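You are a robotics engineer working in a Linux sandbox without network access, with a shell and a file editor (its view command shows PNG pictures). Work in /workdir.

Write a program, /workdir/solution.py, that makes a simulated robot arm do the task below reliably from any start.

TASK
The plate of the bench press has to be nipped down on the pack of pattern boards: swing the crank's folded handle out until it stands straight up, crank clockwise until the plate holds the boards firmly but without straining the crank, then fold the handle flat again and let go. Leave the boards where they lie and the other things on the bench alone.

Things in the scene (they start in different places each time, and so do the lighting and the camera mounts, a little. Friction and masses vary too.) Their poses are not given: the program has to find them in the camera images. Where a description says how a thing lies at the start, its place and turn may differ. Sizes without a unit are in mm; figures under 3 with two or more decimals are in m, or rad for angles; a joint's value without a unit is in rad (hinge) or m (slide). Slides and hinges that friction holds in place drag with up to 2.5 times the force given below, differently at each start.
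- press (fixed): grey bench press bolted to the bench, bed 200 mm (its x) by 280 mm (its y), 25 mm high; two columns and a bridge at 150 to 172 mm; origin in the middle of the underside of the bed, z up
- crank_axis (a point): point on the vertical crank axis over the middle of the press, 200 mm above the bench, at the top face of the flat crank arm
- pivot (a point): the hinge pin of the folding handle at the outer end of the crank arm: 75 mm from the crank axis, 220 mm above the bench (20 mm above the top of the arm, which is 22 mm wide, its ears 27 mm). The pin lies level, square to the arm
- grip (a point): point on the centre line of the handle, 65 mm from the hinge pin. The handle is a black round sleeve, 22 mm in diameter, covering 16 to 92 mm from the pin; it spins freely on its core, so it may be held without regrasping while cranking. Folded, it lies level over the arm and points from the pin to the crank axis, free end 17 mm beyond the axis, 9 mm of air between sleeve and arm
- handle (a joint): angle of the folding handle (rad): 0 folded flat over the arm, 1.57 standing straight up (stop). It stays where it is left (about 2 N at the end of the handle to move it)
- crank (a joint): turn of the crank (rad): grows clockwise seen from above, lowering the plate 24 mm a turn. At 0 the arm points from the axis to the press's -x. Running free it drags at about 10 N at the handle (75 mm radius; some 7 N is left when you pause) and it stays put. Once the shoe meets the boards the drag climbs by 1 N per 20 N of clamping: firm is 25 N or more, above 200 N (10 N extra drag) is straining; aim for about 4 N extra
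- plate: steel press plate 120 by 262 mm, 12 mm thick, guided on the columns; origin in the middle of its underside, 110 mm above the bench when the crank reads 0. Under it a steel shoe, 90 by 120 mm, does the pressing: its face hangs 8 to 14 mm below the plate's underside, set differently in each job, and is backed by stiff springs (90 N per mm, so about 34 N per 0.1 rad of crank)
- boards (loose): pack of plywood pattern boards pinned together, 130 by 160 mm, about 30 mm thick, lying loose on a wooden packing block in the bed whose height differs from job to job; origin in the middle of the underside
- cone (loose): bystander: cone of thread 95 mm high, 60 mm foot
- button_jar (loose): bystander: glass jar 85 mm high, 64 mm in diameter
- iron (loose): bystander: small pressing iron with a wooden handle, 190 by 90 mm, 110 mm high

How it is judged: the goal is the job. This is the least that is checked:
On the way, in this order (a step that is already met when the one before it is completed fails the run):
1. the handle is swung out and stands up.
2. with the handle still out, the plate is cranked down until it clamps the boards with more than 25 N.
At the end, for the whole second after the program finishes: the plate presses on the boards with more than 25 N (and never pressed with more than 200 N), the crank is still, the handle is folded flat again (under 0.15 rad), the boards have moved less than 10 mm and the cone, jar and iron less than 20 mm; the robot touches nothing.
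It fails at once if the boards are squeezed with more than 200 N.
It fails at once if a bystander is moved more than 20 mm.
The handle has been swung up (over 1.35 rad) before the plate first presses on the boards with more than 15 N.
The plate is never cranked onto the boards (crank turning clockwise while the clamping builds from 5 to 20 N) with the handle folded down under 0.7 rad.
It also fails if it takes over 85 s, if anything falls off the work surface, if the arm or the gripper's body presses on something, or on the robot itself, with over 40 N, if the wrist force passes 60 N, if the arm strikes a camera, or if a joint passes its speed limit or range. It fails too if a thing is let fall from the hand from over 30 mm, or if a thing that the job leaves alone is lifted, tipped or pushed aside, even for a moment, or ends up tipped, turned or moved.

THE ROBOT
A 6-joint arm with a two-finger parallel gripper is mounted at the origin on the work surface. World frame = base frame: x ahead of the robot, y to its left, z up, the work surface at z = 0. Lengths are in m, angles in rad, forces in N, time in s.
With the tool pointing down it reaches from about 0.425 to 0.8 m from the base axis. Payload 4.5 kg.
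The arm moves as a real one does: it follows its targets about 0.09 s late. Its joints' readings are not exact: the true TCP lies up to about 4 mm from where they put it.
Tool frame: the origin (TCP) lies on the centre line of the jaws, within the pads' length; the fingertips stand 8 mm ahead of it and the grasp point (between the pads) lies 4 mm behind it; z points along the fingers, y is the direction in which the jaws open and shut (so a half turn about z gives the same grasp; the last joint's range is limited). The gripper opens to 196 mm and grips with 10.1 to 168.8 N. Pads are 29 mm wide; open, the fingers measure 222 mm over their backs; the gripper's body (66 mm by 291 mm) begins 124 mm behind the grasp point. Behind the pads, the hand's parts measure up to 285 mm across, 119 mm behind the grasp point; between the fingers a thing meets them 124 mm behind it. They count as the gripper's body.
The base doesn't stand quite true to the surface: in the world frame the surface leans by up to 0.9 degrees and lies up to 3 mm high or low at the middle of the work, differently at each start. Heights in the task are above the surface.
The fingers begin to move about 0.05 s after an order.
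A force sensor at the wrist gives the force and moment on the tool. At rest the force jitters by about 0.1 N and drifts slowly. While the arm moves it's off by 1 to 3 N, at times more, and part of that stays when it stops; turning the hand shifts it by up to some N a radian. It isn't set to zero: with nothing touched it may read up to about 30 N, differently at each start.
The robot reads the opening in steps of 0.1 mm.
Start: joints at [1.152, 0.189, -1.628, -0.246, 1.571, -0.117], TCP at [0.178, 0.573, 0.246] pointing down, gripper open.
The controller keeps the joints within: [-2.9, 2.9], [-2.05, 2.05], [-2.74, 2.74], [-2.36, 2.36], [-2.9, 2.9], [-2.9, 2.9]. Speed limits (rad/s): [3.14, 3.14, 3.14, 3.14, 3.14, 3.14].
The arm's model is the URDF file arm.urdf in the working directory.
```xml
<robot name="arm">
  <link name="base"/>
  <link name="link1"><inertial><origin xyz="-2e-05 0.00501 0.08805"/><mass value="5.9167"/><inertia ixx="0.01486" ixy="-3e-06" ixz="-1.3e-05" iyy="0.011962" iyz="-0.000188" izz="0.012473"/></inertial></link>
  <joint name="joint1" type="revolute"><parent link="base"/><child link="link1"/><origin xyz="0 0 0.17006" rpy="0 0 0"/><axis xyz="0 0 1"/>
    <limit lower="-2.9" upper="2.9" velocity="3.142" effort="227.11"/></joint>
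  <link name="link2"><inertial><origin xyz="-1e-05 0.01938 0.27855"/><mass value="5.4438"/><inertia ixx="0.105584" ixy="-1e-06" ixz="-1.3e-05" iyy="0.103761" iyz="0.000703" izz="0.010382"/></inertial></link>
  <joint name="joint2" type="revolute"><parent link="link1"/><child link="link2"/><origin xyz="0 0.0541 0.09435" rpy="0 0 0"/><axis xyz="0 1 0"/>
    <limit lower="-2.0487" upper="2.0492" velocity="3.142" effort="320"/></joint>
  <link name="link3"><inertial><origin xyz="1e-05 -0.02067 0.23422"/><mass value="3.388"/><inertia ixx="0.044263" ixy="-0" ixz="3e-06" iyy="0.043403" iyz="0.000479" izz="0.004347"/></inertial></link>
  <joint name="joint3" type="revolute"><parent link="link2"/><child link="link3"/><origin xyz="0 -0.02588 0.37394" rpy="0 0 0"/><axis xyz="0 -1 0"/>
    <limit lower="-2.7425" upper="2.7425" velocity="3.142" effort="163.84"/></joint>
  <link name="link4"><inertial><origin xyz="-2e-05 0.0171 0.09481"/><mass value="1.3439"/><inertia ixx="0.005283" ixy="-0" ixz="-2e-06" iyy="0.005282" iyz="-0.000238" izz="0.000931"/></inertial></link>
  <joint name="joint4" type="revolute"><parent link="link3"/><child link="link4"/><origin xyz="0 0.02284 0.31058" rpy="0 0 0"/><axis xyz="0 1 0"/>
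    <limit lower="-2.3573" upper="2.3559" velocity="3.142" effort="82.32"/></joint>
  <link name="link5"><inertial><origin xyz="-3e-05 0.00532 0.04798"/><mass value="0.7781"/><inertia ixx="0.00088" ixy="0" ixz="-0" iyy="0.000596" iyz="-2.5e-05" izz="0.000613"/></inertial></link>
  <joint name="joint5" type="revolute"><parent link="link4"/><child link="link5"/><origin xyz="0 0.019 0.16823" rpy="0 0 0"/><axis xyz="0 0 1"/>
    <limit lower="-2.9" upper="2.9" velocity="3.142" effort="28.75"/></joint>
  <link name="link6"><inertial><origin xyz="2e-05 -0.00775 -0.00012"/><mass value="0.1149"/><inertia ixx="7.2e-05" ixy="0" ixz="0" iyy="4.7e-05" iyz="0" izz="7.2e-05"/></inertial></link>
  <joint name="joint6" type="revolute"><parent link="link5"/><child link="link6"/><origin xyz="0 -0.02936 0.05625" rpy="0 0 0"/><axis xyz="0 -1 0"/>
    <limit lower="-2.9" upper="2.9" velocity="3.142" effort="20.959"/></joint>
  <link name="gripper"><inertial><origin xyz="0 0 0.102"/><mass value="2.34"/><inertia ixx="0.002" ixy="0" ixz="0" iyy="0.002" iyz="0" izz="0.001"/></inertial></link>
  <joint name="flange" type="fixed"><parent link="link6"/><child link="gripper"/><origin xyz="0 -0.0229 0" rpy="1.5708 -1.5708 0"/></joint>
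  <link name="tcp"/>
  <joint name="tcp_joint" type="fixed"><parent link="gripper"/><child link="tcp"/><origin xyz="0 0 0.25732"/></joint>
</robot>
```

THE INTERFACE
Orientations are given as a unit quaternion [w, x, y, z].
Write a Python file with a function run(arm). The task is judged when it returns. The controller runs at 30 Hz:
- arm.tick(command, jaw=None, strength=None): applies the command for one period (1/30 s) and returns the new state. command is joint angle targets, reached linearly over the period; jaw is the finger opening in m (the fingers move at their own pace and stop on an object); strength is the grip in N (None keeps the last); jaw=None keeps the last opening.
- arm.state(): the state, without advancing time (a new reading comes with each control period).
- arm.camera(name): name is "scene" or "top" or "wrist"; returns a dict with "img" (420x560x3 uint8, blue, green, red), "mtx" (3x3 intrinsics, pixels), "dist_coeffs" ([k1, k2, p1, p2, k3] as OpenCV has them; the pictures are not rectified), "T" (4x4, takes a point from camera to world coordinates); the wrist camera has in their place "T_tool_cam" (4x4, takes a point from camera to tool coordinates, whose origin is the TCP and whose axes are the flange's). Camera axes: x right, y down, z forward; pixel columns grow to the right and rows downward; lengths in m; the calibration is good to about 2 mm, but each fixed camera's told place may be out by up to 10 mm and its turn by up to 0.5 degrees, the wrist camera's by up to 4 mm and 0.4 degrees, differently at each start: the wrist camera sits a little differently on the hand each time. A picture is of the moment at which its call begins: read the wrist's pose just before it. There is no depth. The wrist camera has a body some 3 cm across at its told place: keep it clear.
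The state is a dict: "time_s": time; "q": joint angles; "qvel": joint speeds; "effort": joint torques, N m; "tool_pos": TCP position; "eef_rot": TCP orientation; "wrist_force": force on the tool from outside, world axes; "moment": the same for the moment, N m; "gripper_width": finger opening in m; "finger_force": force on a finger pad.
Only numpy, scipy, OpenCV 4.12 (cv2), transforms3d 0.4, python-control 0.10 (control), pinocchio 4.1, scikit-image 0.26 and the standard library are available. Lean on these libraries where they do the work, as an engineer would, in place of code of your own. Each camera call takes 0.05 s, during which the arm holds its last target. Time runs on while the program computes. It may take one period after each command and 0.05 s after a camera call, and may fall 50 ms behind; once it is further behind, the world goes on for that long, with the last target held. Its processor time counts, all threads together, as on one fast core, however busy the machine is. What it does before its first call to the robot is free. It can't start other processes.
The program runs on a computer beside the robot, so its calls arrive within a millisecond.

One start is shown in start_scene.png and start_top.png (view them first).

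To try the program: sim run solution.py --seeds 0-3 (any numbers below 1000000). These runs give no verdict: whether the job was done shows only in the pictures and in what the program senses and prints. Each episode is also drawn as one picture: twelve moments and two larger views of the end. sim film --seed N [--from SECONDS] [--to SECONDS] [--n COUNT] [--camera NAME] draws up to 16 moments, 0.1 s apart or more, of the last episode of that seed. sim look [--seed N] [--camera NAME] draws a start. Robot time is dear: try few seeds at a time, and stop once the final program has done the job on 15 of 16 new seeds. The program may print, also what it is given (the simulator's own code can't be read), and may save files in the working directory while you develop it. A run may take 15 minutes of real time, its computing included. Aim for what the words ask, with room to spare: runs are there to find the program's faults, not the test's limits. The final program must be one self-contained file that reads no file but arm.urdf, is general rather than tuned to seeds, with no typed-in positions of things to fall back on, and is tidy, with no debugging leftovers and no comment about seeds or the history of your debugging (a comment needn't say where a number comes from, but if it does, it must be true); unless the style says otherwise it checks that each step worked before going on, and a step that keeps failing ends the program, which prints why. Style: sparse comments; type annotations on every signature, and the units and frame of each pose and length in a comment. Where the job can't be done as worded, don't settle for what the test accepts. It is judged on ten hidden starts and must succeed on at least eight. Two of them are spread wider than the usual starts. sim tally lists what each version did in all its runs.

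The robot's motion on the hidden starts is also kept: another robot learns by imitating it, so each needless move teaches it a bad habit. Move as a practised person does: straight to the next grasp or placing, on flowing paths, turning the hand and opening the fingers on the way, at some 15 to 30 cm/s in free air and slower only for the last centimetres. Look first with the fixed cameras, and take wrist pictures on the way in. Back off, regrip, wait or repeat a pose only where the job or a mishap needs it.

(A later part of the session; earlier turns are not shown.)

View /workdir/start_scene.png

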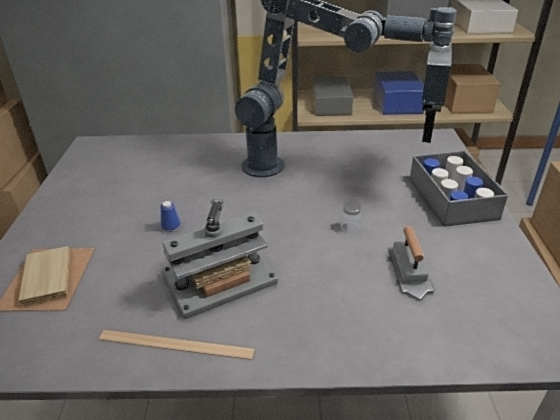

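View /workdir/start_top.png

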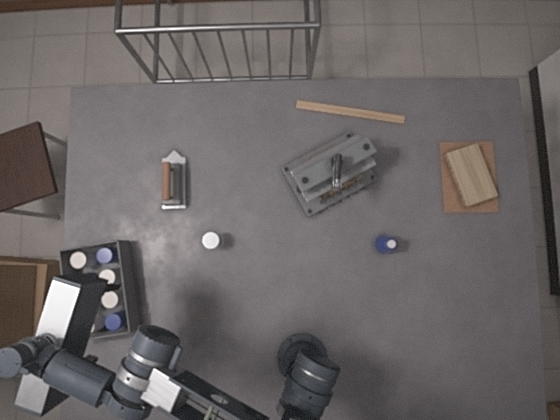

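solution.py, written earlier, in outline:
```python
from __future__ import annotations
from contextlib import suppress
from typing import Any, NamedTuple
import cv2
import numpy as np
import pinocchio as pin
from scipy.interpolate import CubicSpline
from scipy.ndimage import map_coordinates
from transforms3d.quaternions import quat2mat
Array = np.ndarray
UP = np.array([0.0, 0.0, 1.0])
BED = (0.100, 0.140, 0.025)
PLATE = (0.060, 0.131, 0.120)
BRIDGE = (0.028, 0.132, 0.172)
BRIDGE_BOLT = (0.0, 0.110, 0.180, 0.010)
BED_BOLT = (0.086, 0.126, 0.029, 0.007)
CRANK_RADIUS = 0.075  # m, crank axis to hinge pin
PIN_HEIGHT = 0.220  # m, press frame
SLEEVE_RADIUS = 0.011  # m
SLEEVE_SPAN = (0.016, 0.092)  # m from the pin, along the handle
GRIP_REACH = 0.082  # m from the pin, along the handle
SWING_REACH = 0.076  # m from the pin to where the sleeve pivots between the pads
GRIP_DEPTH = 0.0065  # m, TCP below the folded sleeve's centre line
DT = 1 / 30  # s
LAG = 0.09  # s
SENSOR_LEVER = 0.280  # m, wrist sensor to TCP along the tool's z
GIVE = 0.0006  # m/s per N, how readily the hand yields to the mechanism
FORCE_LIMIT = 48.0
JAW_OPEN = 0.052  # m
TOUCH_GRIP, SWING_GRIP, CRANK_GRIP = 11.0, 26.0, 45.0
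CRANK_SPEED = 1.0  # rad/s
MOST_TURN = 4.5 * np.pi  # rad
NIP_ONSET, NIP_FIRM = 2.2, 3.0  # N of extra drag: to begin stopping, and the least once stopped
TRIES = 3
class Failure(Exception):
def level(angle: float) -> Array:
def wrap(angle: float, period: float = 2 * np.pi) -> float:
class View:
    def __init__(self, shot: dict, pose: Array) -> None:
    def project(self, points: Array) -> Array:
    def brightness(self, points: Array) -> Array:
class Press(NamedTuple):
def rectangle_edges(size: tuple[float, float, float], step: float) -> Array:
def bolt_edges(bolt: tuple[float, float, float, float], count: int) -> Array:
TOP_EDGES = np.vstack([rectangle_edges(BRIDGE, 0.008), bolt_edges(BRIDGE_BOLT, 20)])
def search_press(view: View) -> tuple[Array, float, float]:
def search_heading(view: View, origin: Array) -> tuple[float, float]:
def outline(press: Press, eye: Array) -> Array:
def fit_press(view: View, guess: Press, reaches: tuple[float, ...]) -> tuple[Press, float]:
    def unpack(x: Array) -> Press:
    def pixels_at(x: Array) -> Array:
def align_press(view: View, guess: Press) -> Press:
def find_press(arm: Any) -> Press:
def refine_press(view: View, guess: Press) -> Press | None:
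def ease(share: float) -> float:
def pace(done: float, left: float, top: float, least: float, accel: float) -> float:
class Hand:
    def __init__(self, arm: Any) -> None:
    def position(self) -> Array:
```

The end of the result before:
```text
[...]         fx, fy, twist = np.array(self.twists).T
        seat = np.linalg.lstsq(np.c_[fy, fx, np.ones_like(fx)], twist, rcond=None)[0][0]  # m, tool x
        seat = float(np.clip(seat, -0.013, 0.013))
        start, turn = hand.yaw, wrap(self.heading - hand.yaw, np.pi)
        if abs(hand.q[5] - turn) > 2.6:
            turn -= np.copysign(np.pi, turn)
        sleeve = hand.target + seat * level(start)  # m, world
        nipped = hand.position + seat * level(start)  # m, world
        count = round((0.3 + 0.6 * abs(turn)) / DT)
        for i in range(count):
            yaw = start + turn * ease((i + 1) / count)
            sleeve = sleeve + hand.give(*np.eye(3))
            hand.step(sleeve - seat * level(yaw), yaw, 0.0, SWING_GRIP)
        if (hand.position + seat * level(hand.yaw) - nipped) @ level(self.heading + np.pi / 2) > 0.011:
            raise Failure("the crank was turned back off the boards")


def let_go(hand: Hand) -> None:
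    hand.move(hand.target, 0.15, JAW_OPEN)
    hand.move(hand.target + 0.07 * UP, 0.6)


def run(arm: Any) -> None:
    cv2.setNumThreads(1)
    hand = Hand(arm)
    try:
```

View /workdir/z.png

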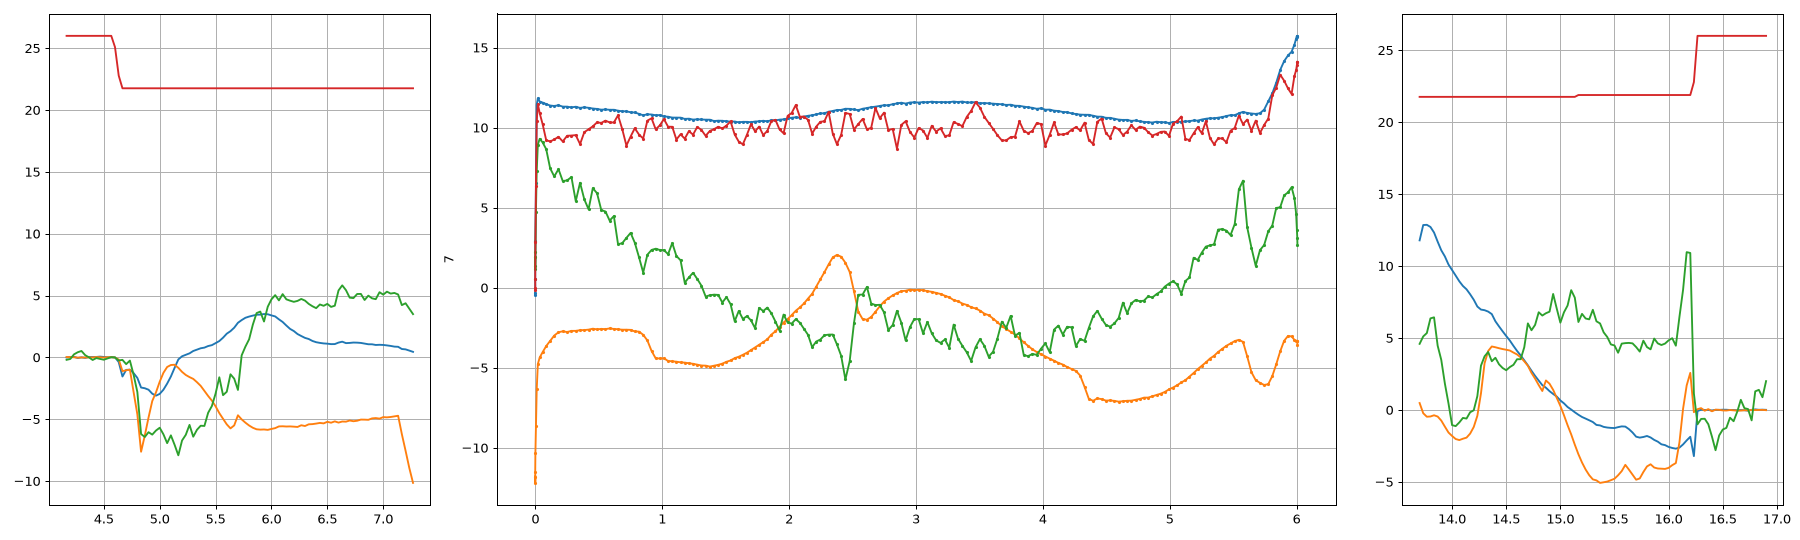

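```bash
cd /workdir; python3 - <<'E'
import pickle,glob,numpy as np
from solution import *
for f in glob.glob('data/run_*'):
    L=pickle.load(open(f,'rb'))['log'];o=[]
    for st,se in((0,1),(np.pi/2,-1)):
        S=[l for l in L if l['tag']=='swing' and l['start']==st]
        if not S:continue
        d=[-l['load']@(UP*np.sin(a)-level(l['heading'])*np.cos(a)) for l in S for a in[st+se*(l['travel']+np.pi/2)]]
        o+=[max([d[i]-np.median(d[i-19:i+1]) for i in range(20,len(S)-6) if S[i]['travel']>1.42]+[0]),S[-1]['travel']]
    C=[l for l in L if l['tag']=='step']
    if C:
        t=np.array([C[0]['heading']-l['heading'] for l in C]);d=np.array([l['load']@level(l['heading']+np.pi/2) for l in C])
        o.append(max(d[i]-np.median(d[(t>.03)&(t<t[i]-.15)&(t>t[i]-.45)]) for i in range(len(t)) if .25<t[i]<t[-1]-.35))
    print(f,np.round(o,2))
E
```

```text
data/run_61620.pkl [0.13 1.58 0.2  1.67 0.43]
data/run_27326.pkl [0.23 1.69 0.7  1.65 0.4 ]
data/run_27381.pkl [0.5  1.68 0.34 1.71 0.31]
data/run_63091.pkl [0.   1.58]
data/run_39450.pkl [0.05 1.69 0.27 1.74 0.35]
data/run_54578.pkl [0.31 1.64 0.   1.66 0.37]
data/run_15408.pkl [0.41 1.74 0.17 1.69 0.36]
data/run_16903.pkl [0.22 1.78 0.49 1.66 0.46]
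data/run_88137.pkl [0.73 1.65]
data/run_92216.pkl [0.01 1.66 0.   1.62 0.37]
data/run_68370.pkl [0.08 1.72 0.25 1.65 0.44]
data/run_74869.pkl [0.01 1.58 0.   1.61 0.22]
data/run_16862.pkl [0.25 1.73 0.03 1.67 0.07]
```

```bash
cd /workdir; cat > sheet.py <<'E'
import re,sys,cv2,numpy as np
I=[]
for n,p in re.findall(r'seed (\d+) drawn, picture: (\S+)',open(sys.argv[1]).read()):
    a=cv2.imread(p);t=lambda k:cv2.resize(a[225*(k//4)+40:225*(k//4)+190,300*(k%4)+60:300*(k%4)+260],(400,300),interpolation=cv2.INTER_CUBIC)
    r=np.hstack([t(0),t(6),t(11),a[675:975,:600]]);cv2.putText(r,n,(5,25),0,.8,(0,255,255),2);I.append(r)
cv2.imwrite('z.png',cv2.resize(np.vstack(I),None,fx=.82,fy=.82,interpolation=cv2.INTER_AREA))
E
md5sum solution.py; sim run solution.py --seeds 1000-1007 > f1.txt; grep -v -e drawn -e printed: f1.txt | sed 's/(forces smoothed.*limit)//'; python3 sheet.py f1.txt
```

View /workdir/z.png

```text
64b6d6f7740a4b91aca9b9b472e4e981  solution.py
seed 1000: ran (18.6 s, 0.33 s of it while the program computed)
  peaks : {'wrist_N': 13.76, 'joint_speed': 0.21}
    Done: cranked 6.15 rad to 3.9 N of extra drag and folded the handle.
seed 1001: ran (18.27 s, 0.31 s of it while the program computed)
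  peaks : {'wrist_N': 16.75, 'joint_speed': 0.51}
    Done: cranked 5.30 rad to 4.6 N of extra drag and folded the handle.
seed 1002: ran (18.76 s, 0.23 s of it while the program computed)
  peaks : {'wrist_N': 14.04, 'joint_speed': 0.26}
    Done: cranked 6.04 rad to 4.2 N of extra drag and folded the handle.
seed 1003: ran (17.75 s, 0.28 s of it while the program computed)
  peaks : {'wrist_N': 15.13, 'joint_speed': 0.6}
    Done: cranked 4.74 rad to 4.0 N of extra drag and folded the handle.
seed 1004: ran (17.78 s, 0.22 s of it while the program computed)
  peaks : {'wrist_N': 16.04, 'joint_speed': 0.59}
    Done: cranked 4.67 rad to 3.7 N of extra drag and folded the handle.
seed 1005: ran (17.17 s, 0.2 s of it while the program computed)
  peaks : {'wrist_N': 16.02, 'joint_speed': 0.57}
    Done: cranked 4.51 rad to 4.0 N of extra drag and folded the handle.
seed 1006: ran (17.87 s, 0.28 s of it while the program computed)
  peaks : {'wrist_N': 15.53, 'joint_speed': 0.23}
    Done: cranked 6.51 rad to 4.1 N of extra drag and folded the handle.
seed 1007: ran (15.27 s, 0.27 s of it while the program computed)
  peaks : {'wrist_N': 15.02, 'joint_speed': 0.4}
    Done: cranked 3.68 rad to 4.6 N of extra drag and folded the handle.
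8 run
```

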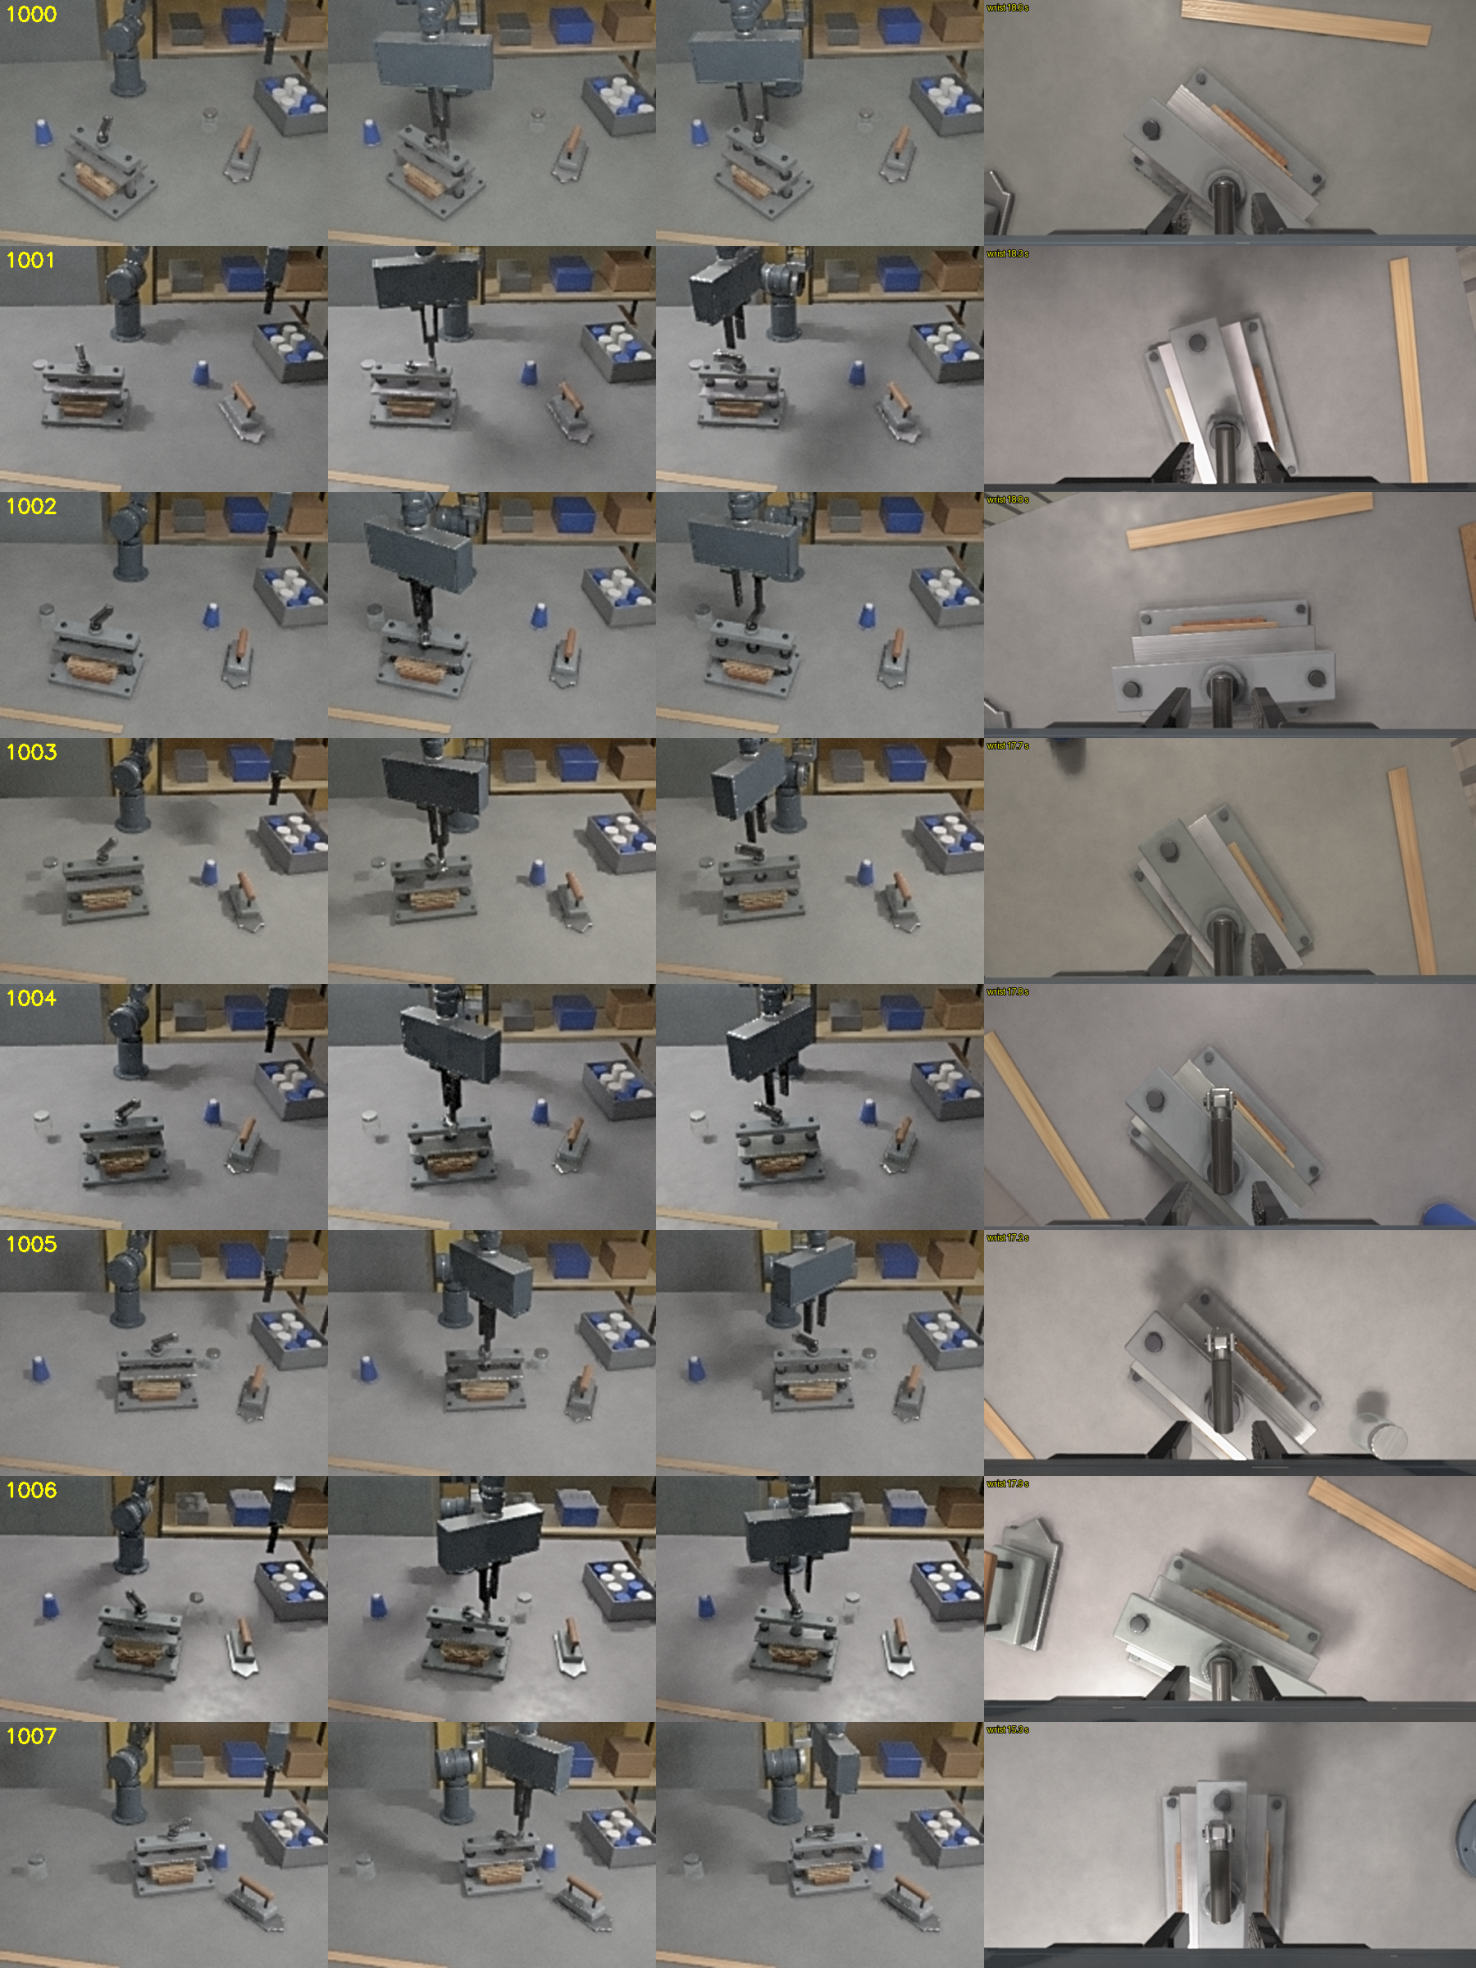

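```bash
cd /workdir; sim run solution.py --seeds 1008-1015 > f2.txt; grep -v -e drawn -e printed: f2.txt | sed 's/(forces smoothed.*limit)//'; python3 sheet.py f2.txt; md5sum solution.py; sim tally; tail -28 solution.py
```

View /workdir/z.png

```text
seed 1008: ran (19.08 s, 0.25 s of it while the program computed)
  peaks : {'wrist_N': 16.2, 'joint_speed': 0.33}
    Done: cranked 6.64 rad to 4.6 N of extra drag and folded the handle.
seed 1009: ran (16.14 s, 0.24 s of it while the program computed)
  peaks : {'wrist_N': 15.76, 'joint_speed': 0.47}
    Done: cranked 3.89 rad to 4.1 N of extra drag and folded the handle.
seed 1010: ran (17.53 s, 0.3 s of it while the program computed)
  peaks : {'wrist_N': 15.96, 'joint_speed': 0.39}
    Done: cranked 5.77 rad to 4.3 N of extra drag and folded the handle.
seed 1011: ran (17.54 s, 0.24 s of it while the program computed)
  peaks : {'wrist_N': 14.81, 'joint_speed': 0.5}
    Done: cranked 5.40 rad to 4.2 N of extra drag and folded the handle.
seed 1012: ran (17.54 s, 0.24 s of it while the program computed)
  peaks : {'wrist_N': 14.67, 'joint_speed': 0.46}
    Done: cranked 5.56 rad to 4.1 N of extra drag and folded the handle.
seed 1013: ran (15.17 s, 0.24 s of it while the program computed)
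  peaks : {'wrist_N': 17.7, 'joint_speed': 0.25}
    Done: cranked 3.37 rad to 4.4 N of extra drag and folded the handle.
seed 1014: ran (17.73 s, 0.23 s of it while the program computed)
  peaks : {'wrist_N': 17.11, 'joint_speed': 0.61}
    Done: cranked 4.66 rad to 3.9 N of extra drag and folded the handle.
seed 1015: ran (17.91 s, 0.21 s of it while the program computed)
  peaks : {'wrist_N': 15.55, 'joint_speed': 0.42}
    Done: cranked 5.71 rad to 4.5 N of extra drag and folded the handle.
8 run
64b6d6f7740a4b91aca9b9b472e4e981  solution.py
version 1, cap.py: 8 runs, on seeds 0-7; peak wrist force 0 N, highest fall 0 mm, largest shift of a thing to be left alone 0 mm
version 2, cap2.py: 1 runs, on seeds 2; peak wrist force 1 N, highest fall 0 mm, largest shift of a thing to be left alone 0 mm
version 3, t0.py: 1 runs, on seeds 2; peak wrist force 27 N, highest fall 0 mm, largest shift of a thing to be left alone 0 mm
version 4, dev.py: 3 runs, on seeds 2-4; peak wrist force 30 N, highest fall 0 mm, largest shift of a thing to be left alone 0 mm
version 5, dev.py: 5 runs, on seeds 0-4; peak wrist force 33 N, highest fall 0 mm, largest shift of a thing to be left alone 0 mm
version 6, dev.py: 4 runs, on seeds 2-5; peak wrist force 31 N, highest fall 0 mm, largest shift of a thing to be left alone 0 mm
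version 7, dev.py: 4 runs, on seeds 5-8; peak wrist force 17 N, highest fall 0 mm, largest shift of a thing to be left alone 0 mm
version 8, dev.py: 5 runs, on seeds 8-12; peak wrist force 17 N, highest fall 0 mm, largest shift of a thing to be left alone 0 mm
version 9, dev.py: 1 runs, on seeds 7; peak wrist force 15 N, highest fall 0 mm, largest shift of a thing to be left alone 0 mm
version 10, solution.py as it stands: 16 runs, on seeds 1000-1015; peak wrist force 18 N, highest fall 0 mm, largest shift of a thing to be left alone 0 mm

def let_go(hand: Hand) -> None:
    hand.move(hand.target, 0.15, JAW_OPEN)
    hand.move(hand.target + 0.07 * UP, 0.6)


def run(arm: Any) -> None:
    cv2.setNumThreads(1)
    hand = Hand(arm)
    try:
        press = take_handle(hand, find_press(arm))
        flat = hand.position[2]  # m, world: height of the TCP on the folded handle
        swing(hand, press.heading, 0.0, np.pi / 2, SWING_REACH)
        crank = Crank(hand, press.heading)
        extra = crank.nip()
        crank.square_up()
        swing(hand, crank.heading, np.pi / 2, 0.0, hand.position[2] - flat)
        if hand.position[2] > flat + 0.008:
            raise Failure("the handle stopped short of lying flat")
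        let_go(hand)
        print(f"Done: cranked {crank.turned:.2f} rad to {extra:.1f} N of extra drag and folded the handle.")
    except Failure as failure:
        print(f"Stopped: {failure}.")
        if hand.state["gripper_width"] < JAW_OPEN + 0.005:
            for _ in range(6):
                arm.tick(hand.state["q"], JAW_OPEN)
            with suppress(Failure):
                let_go(hand)
```

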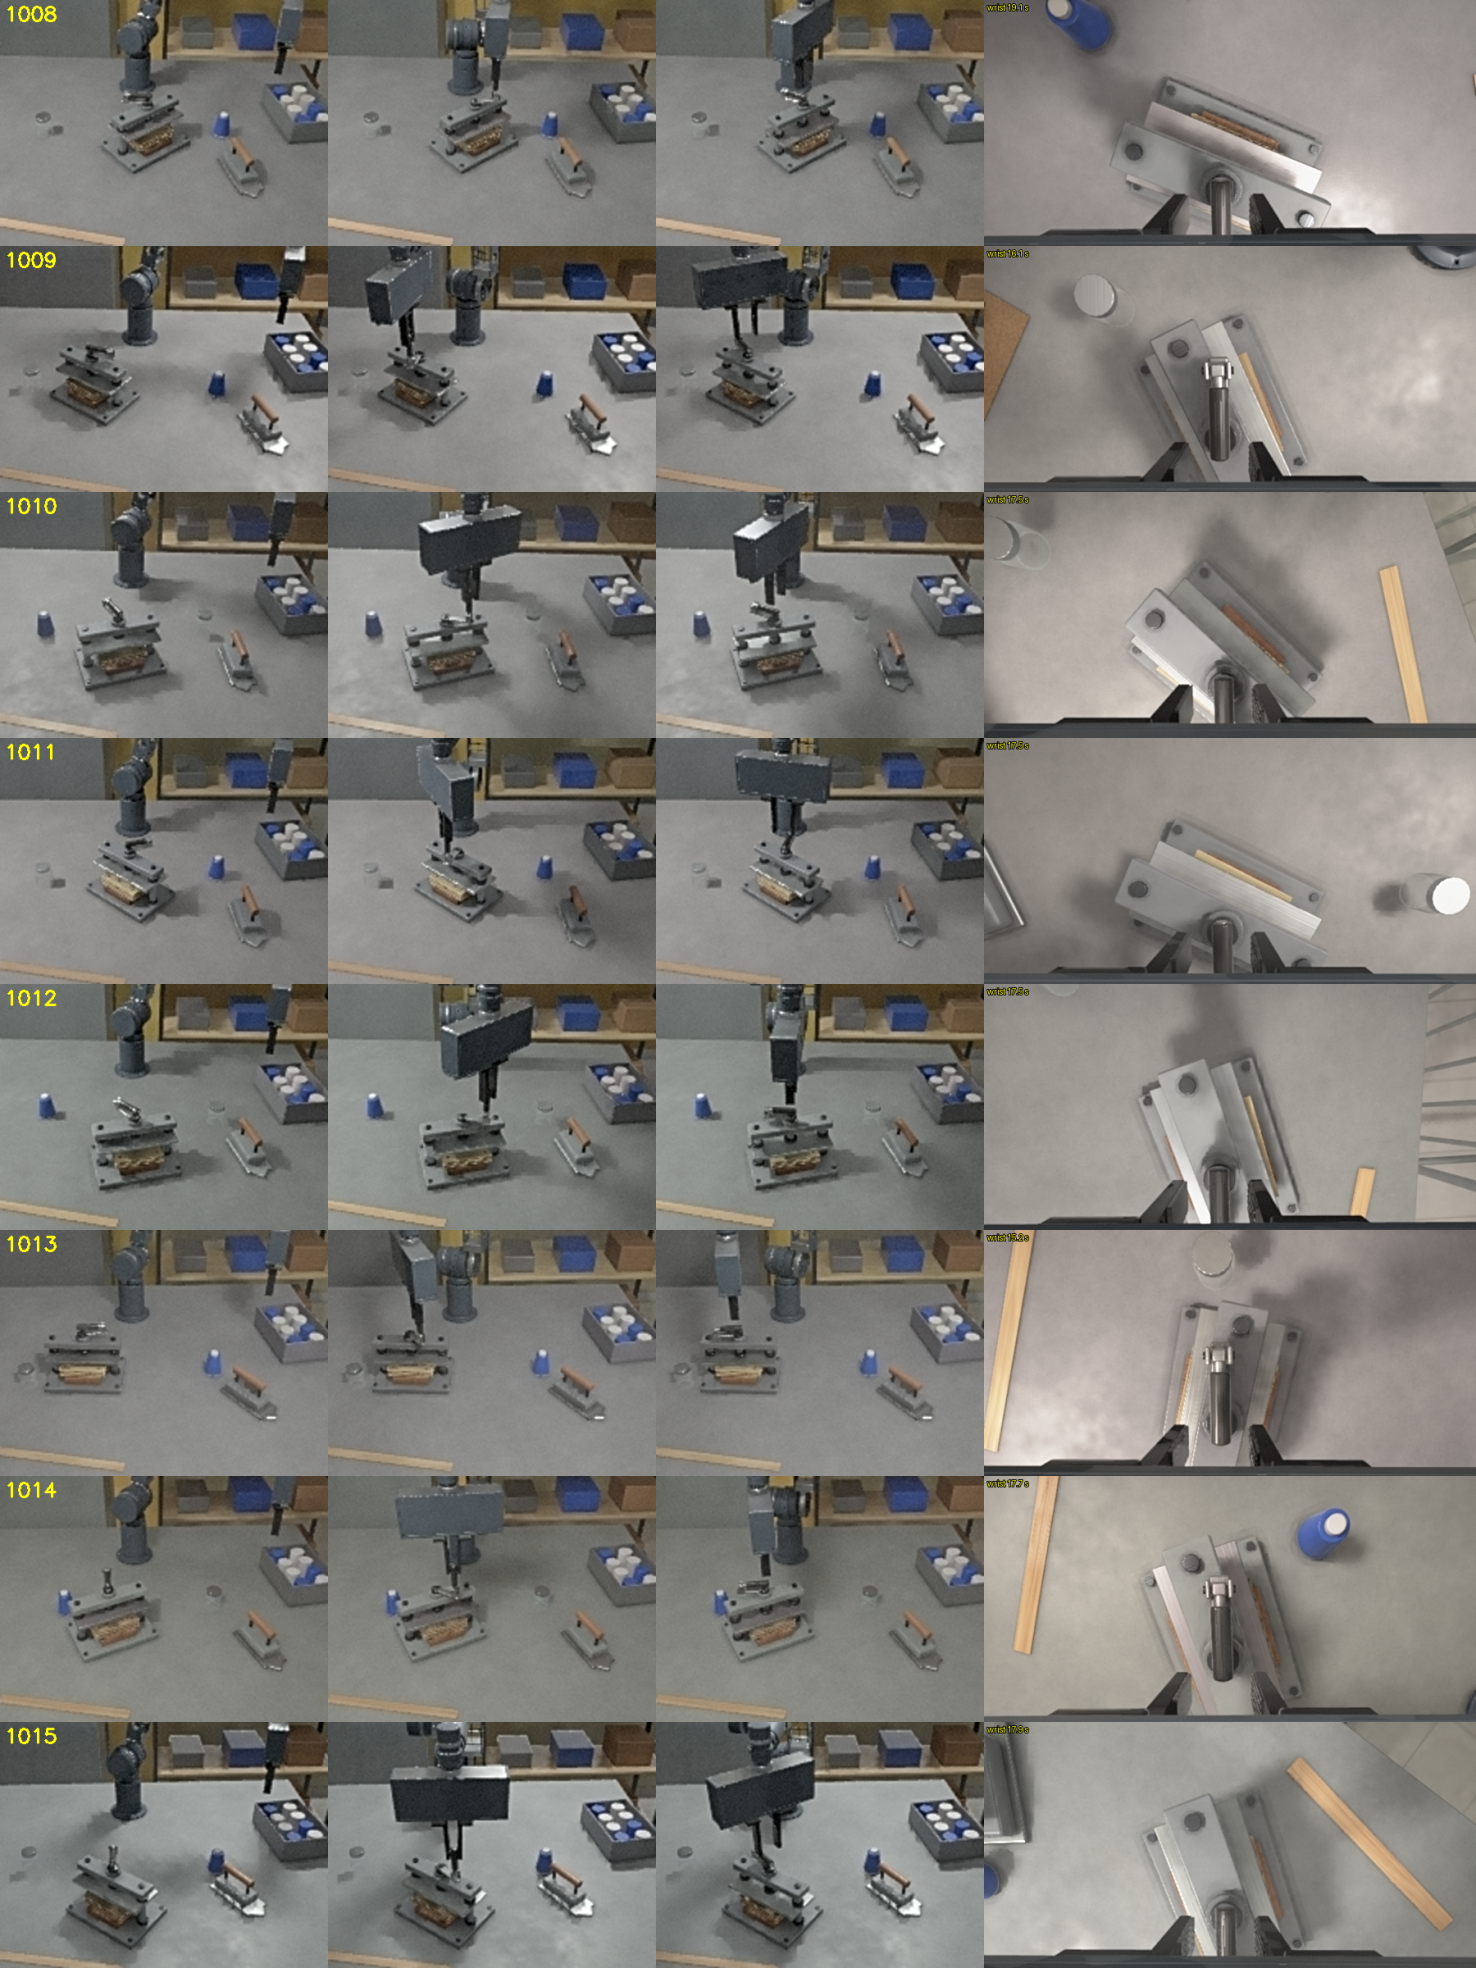

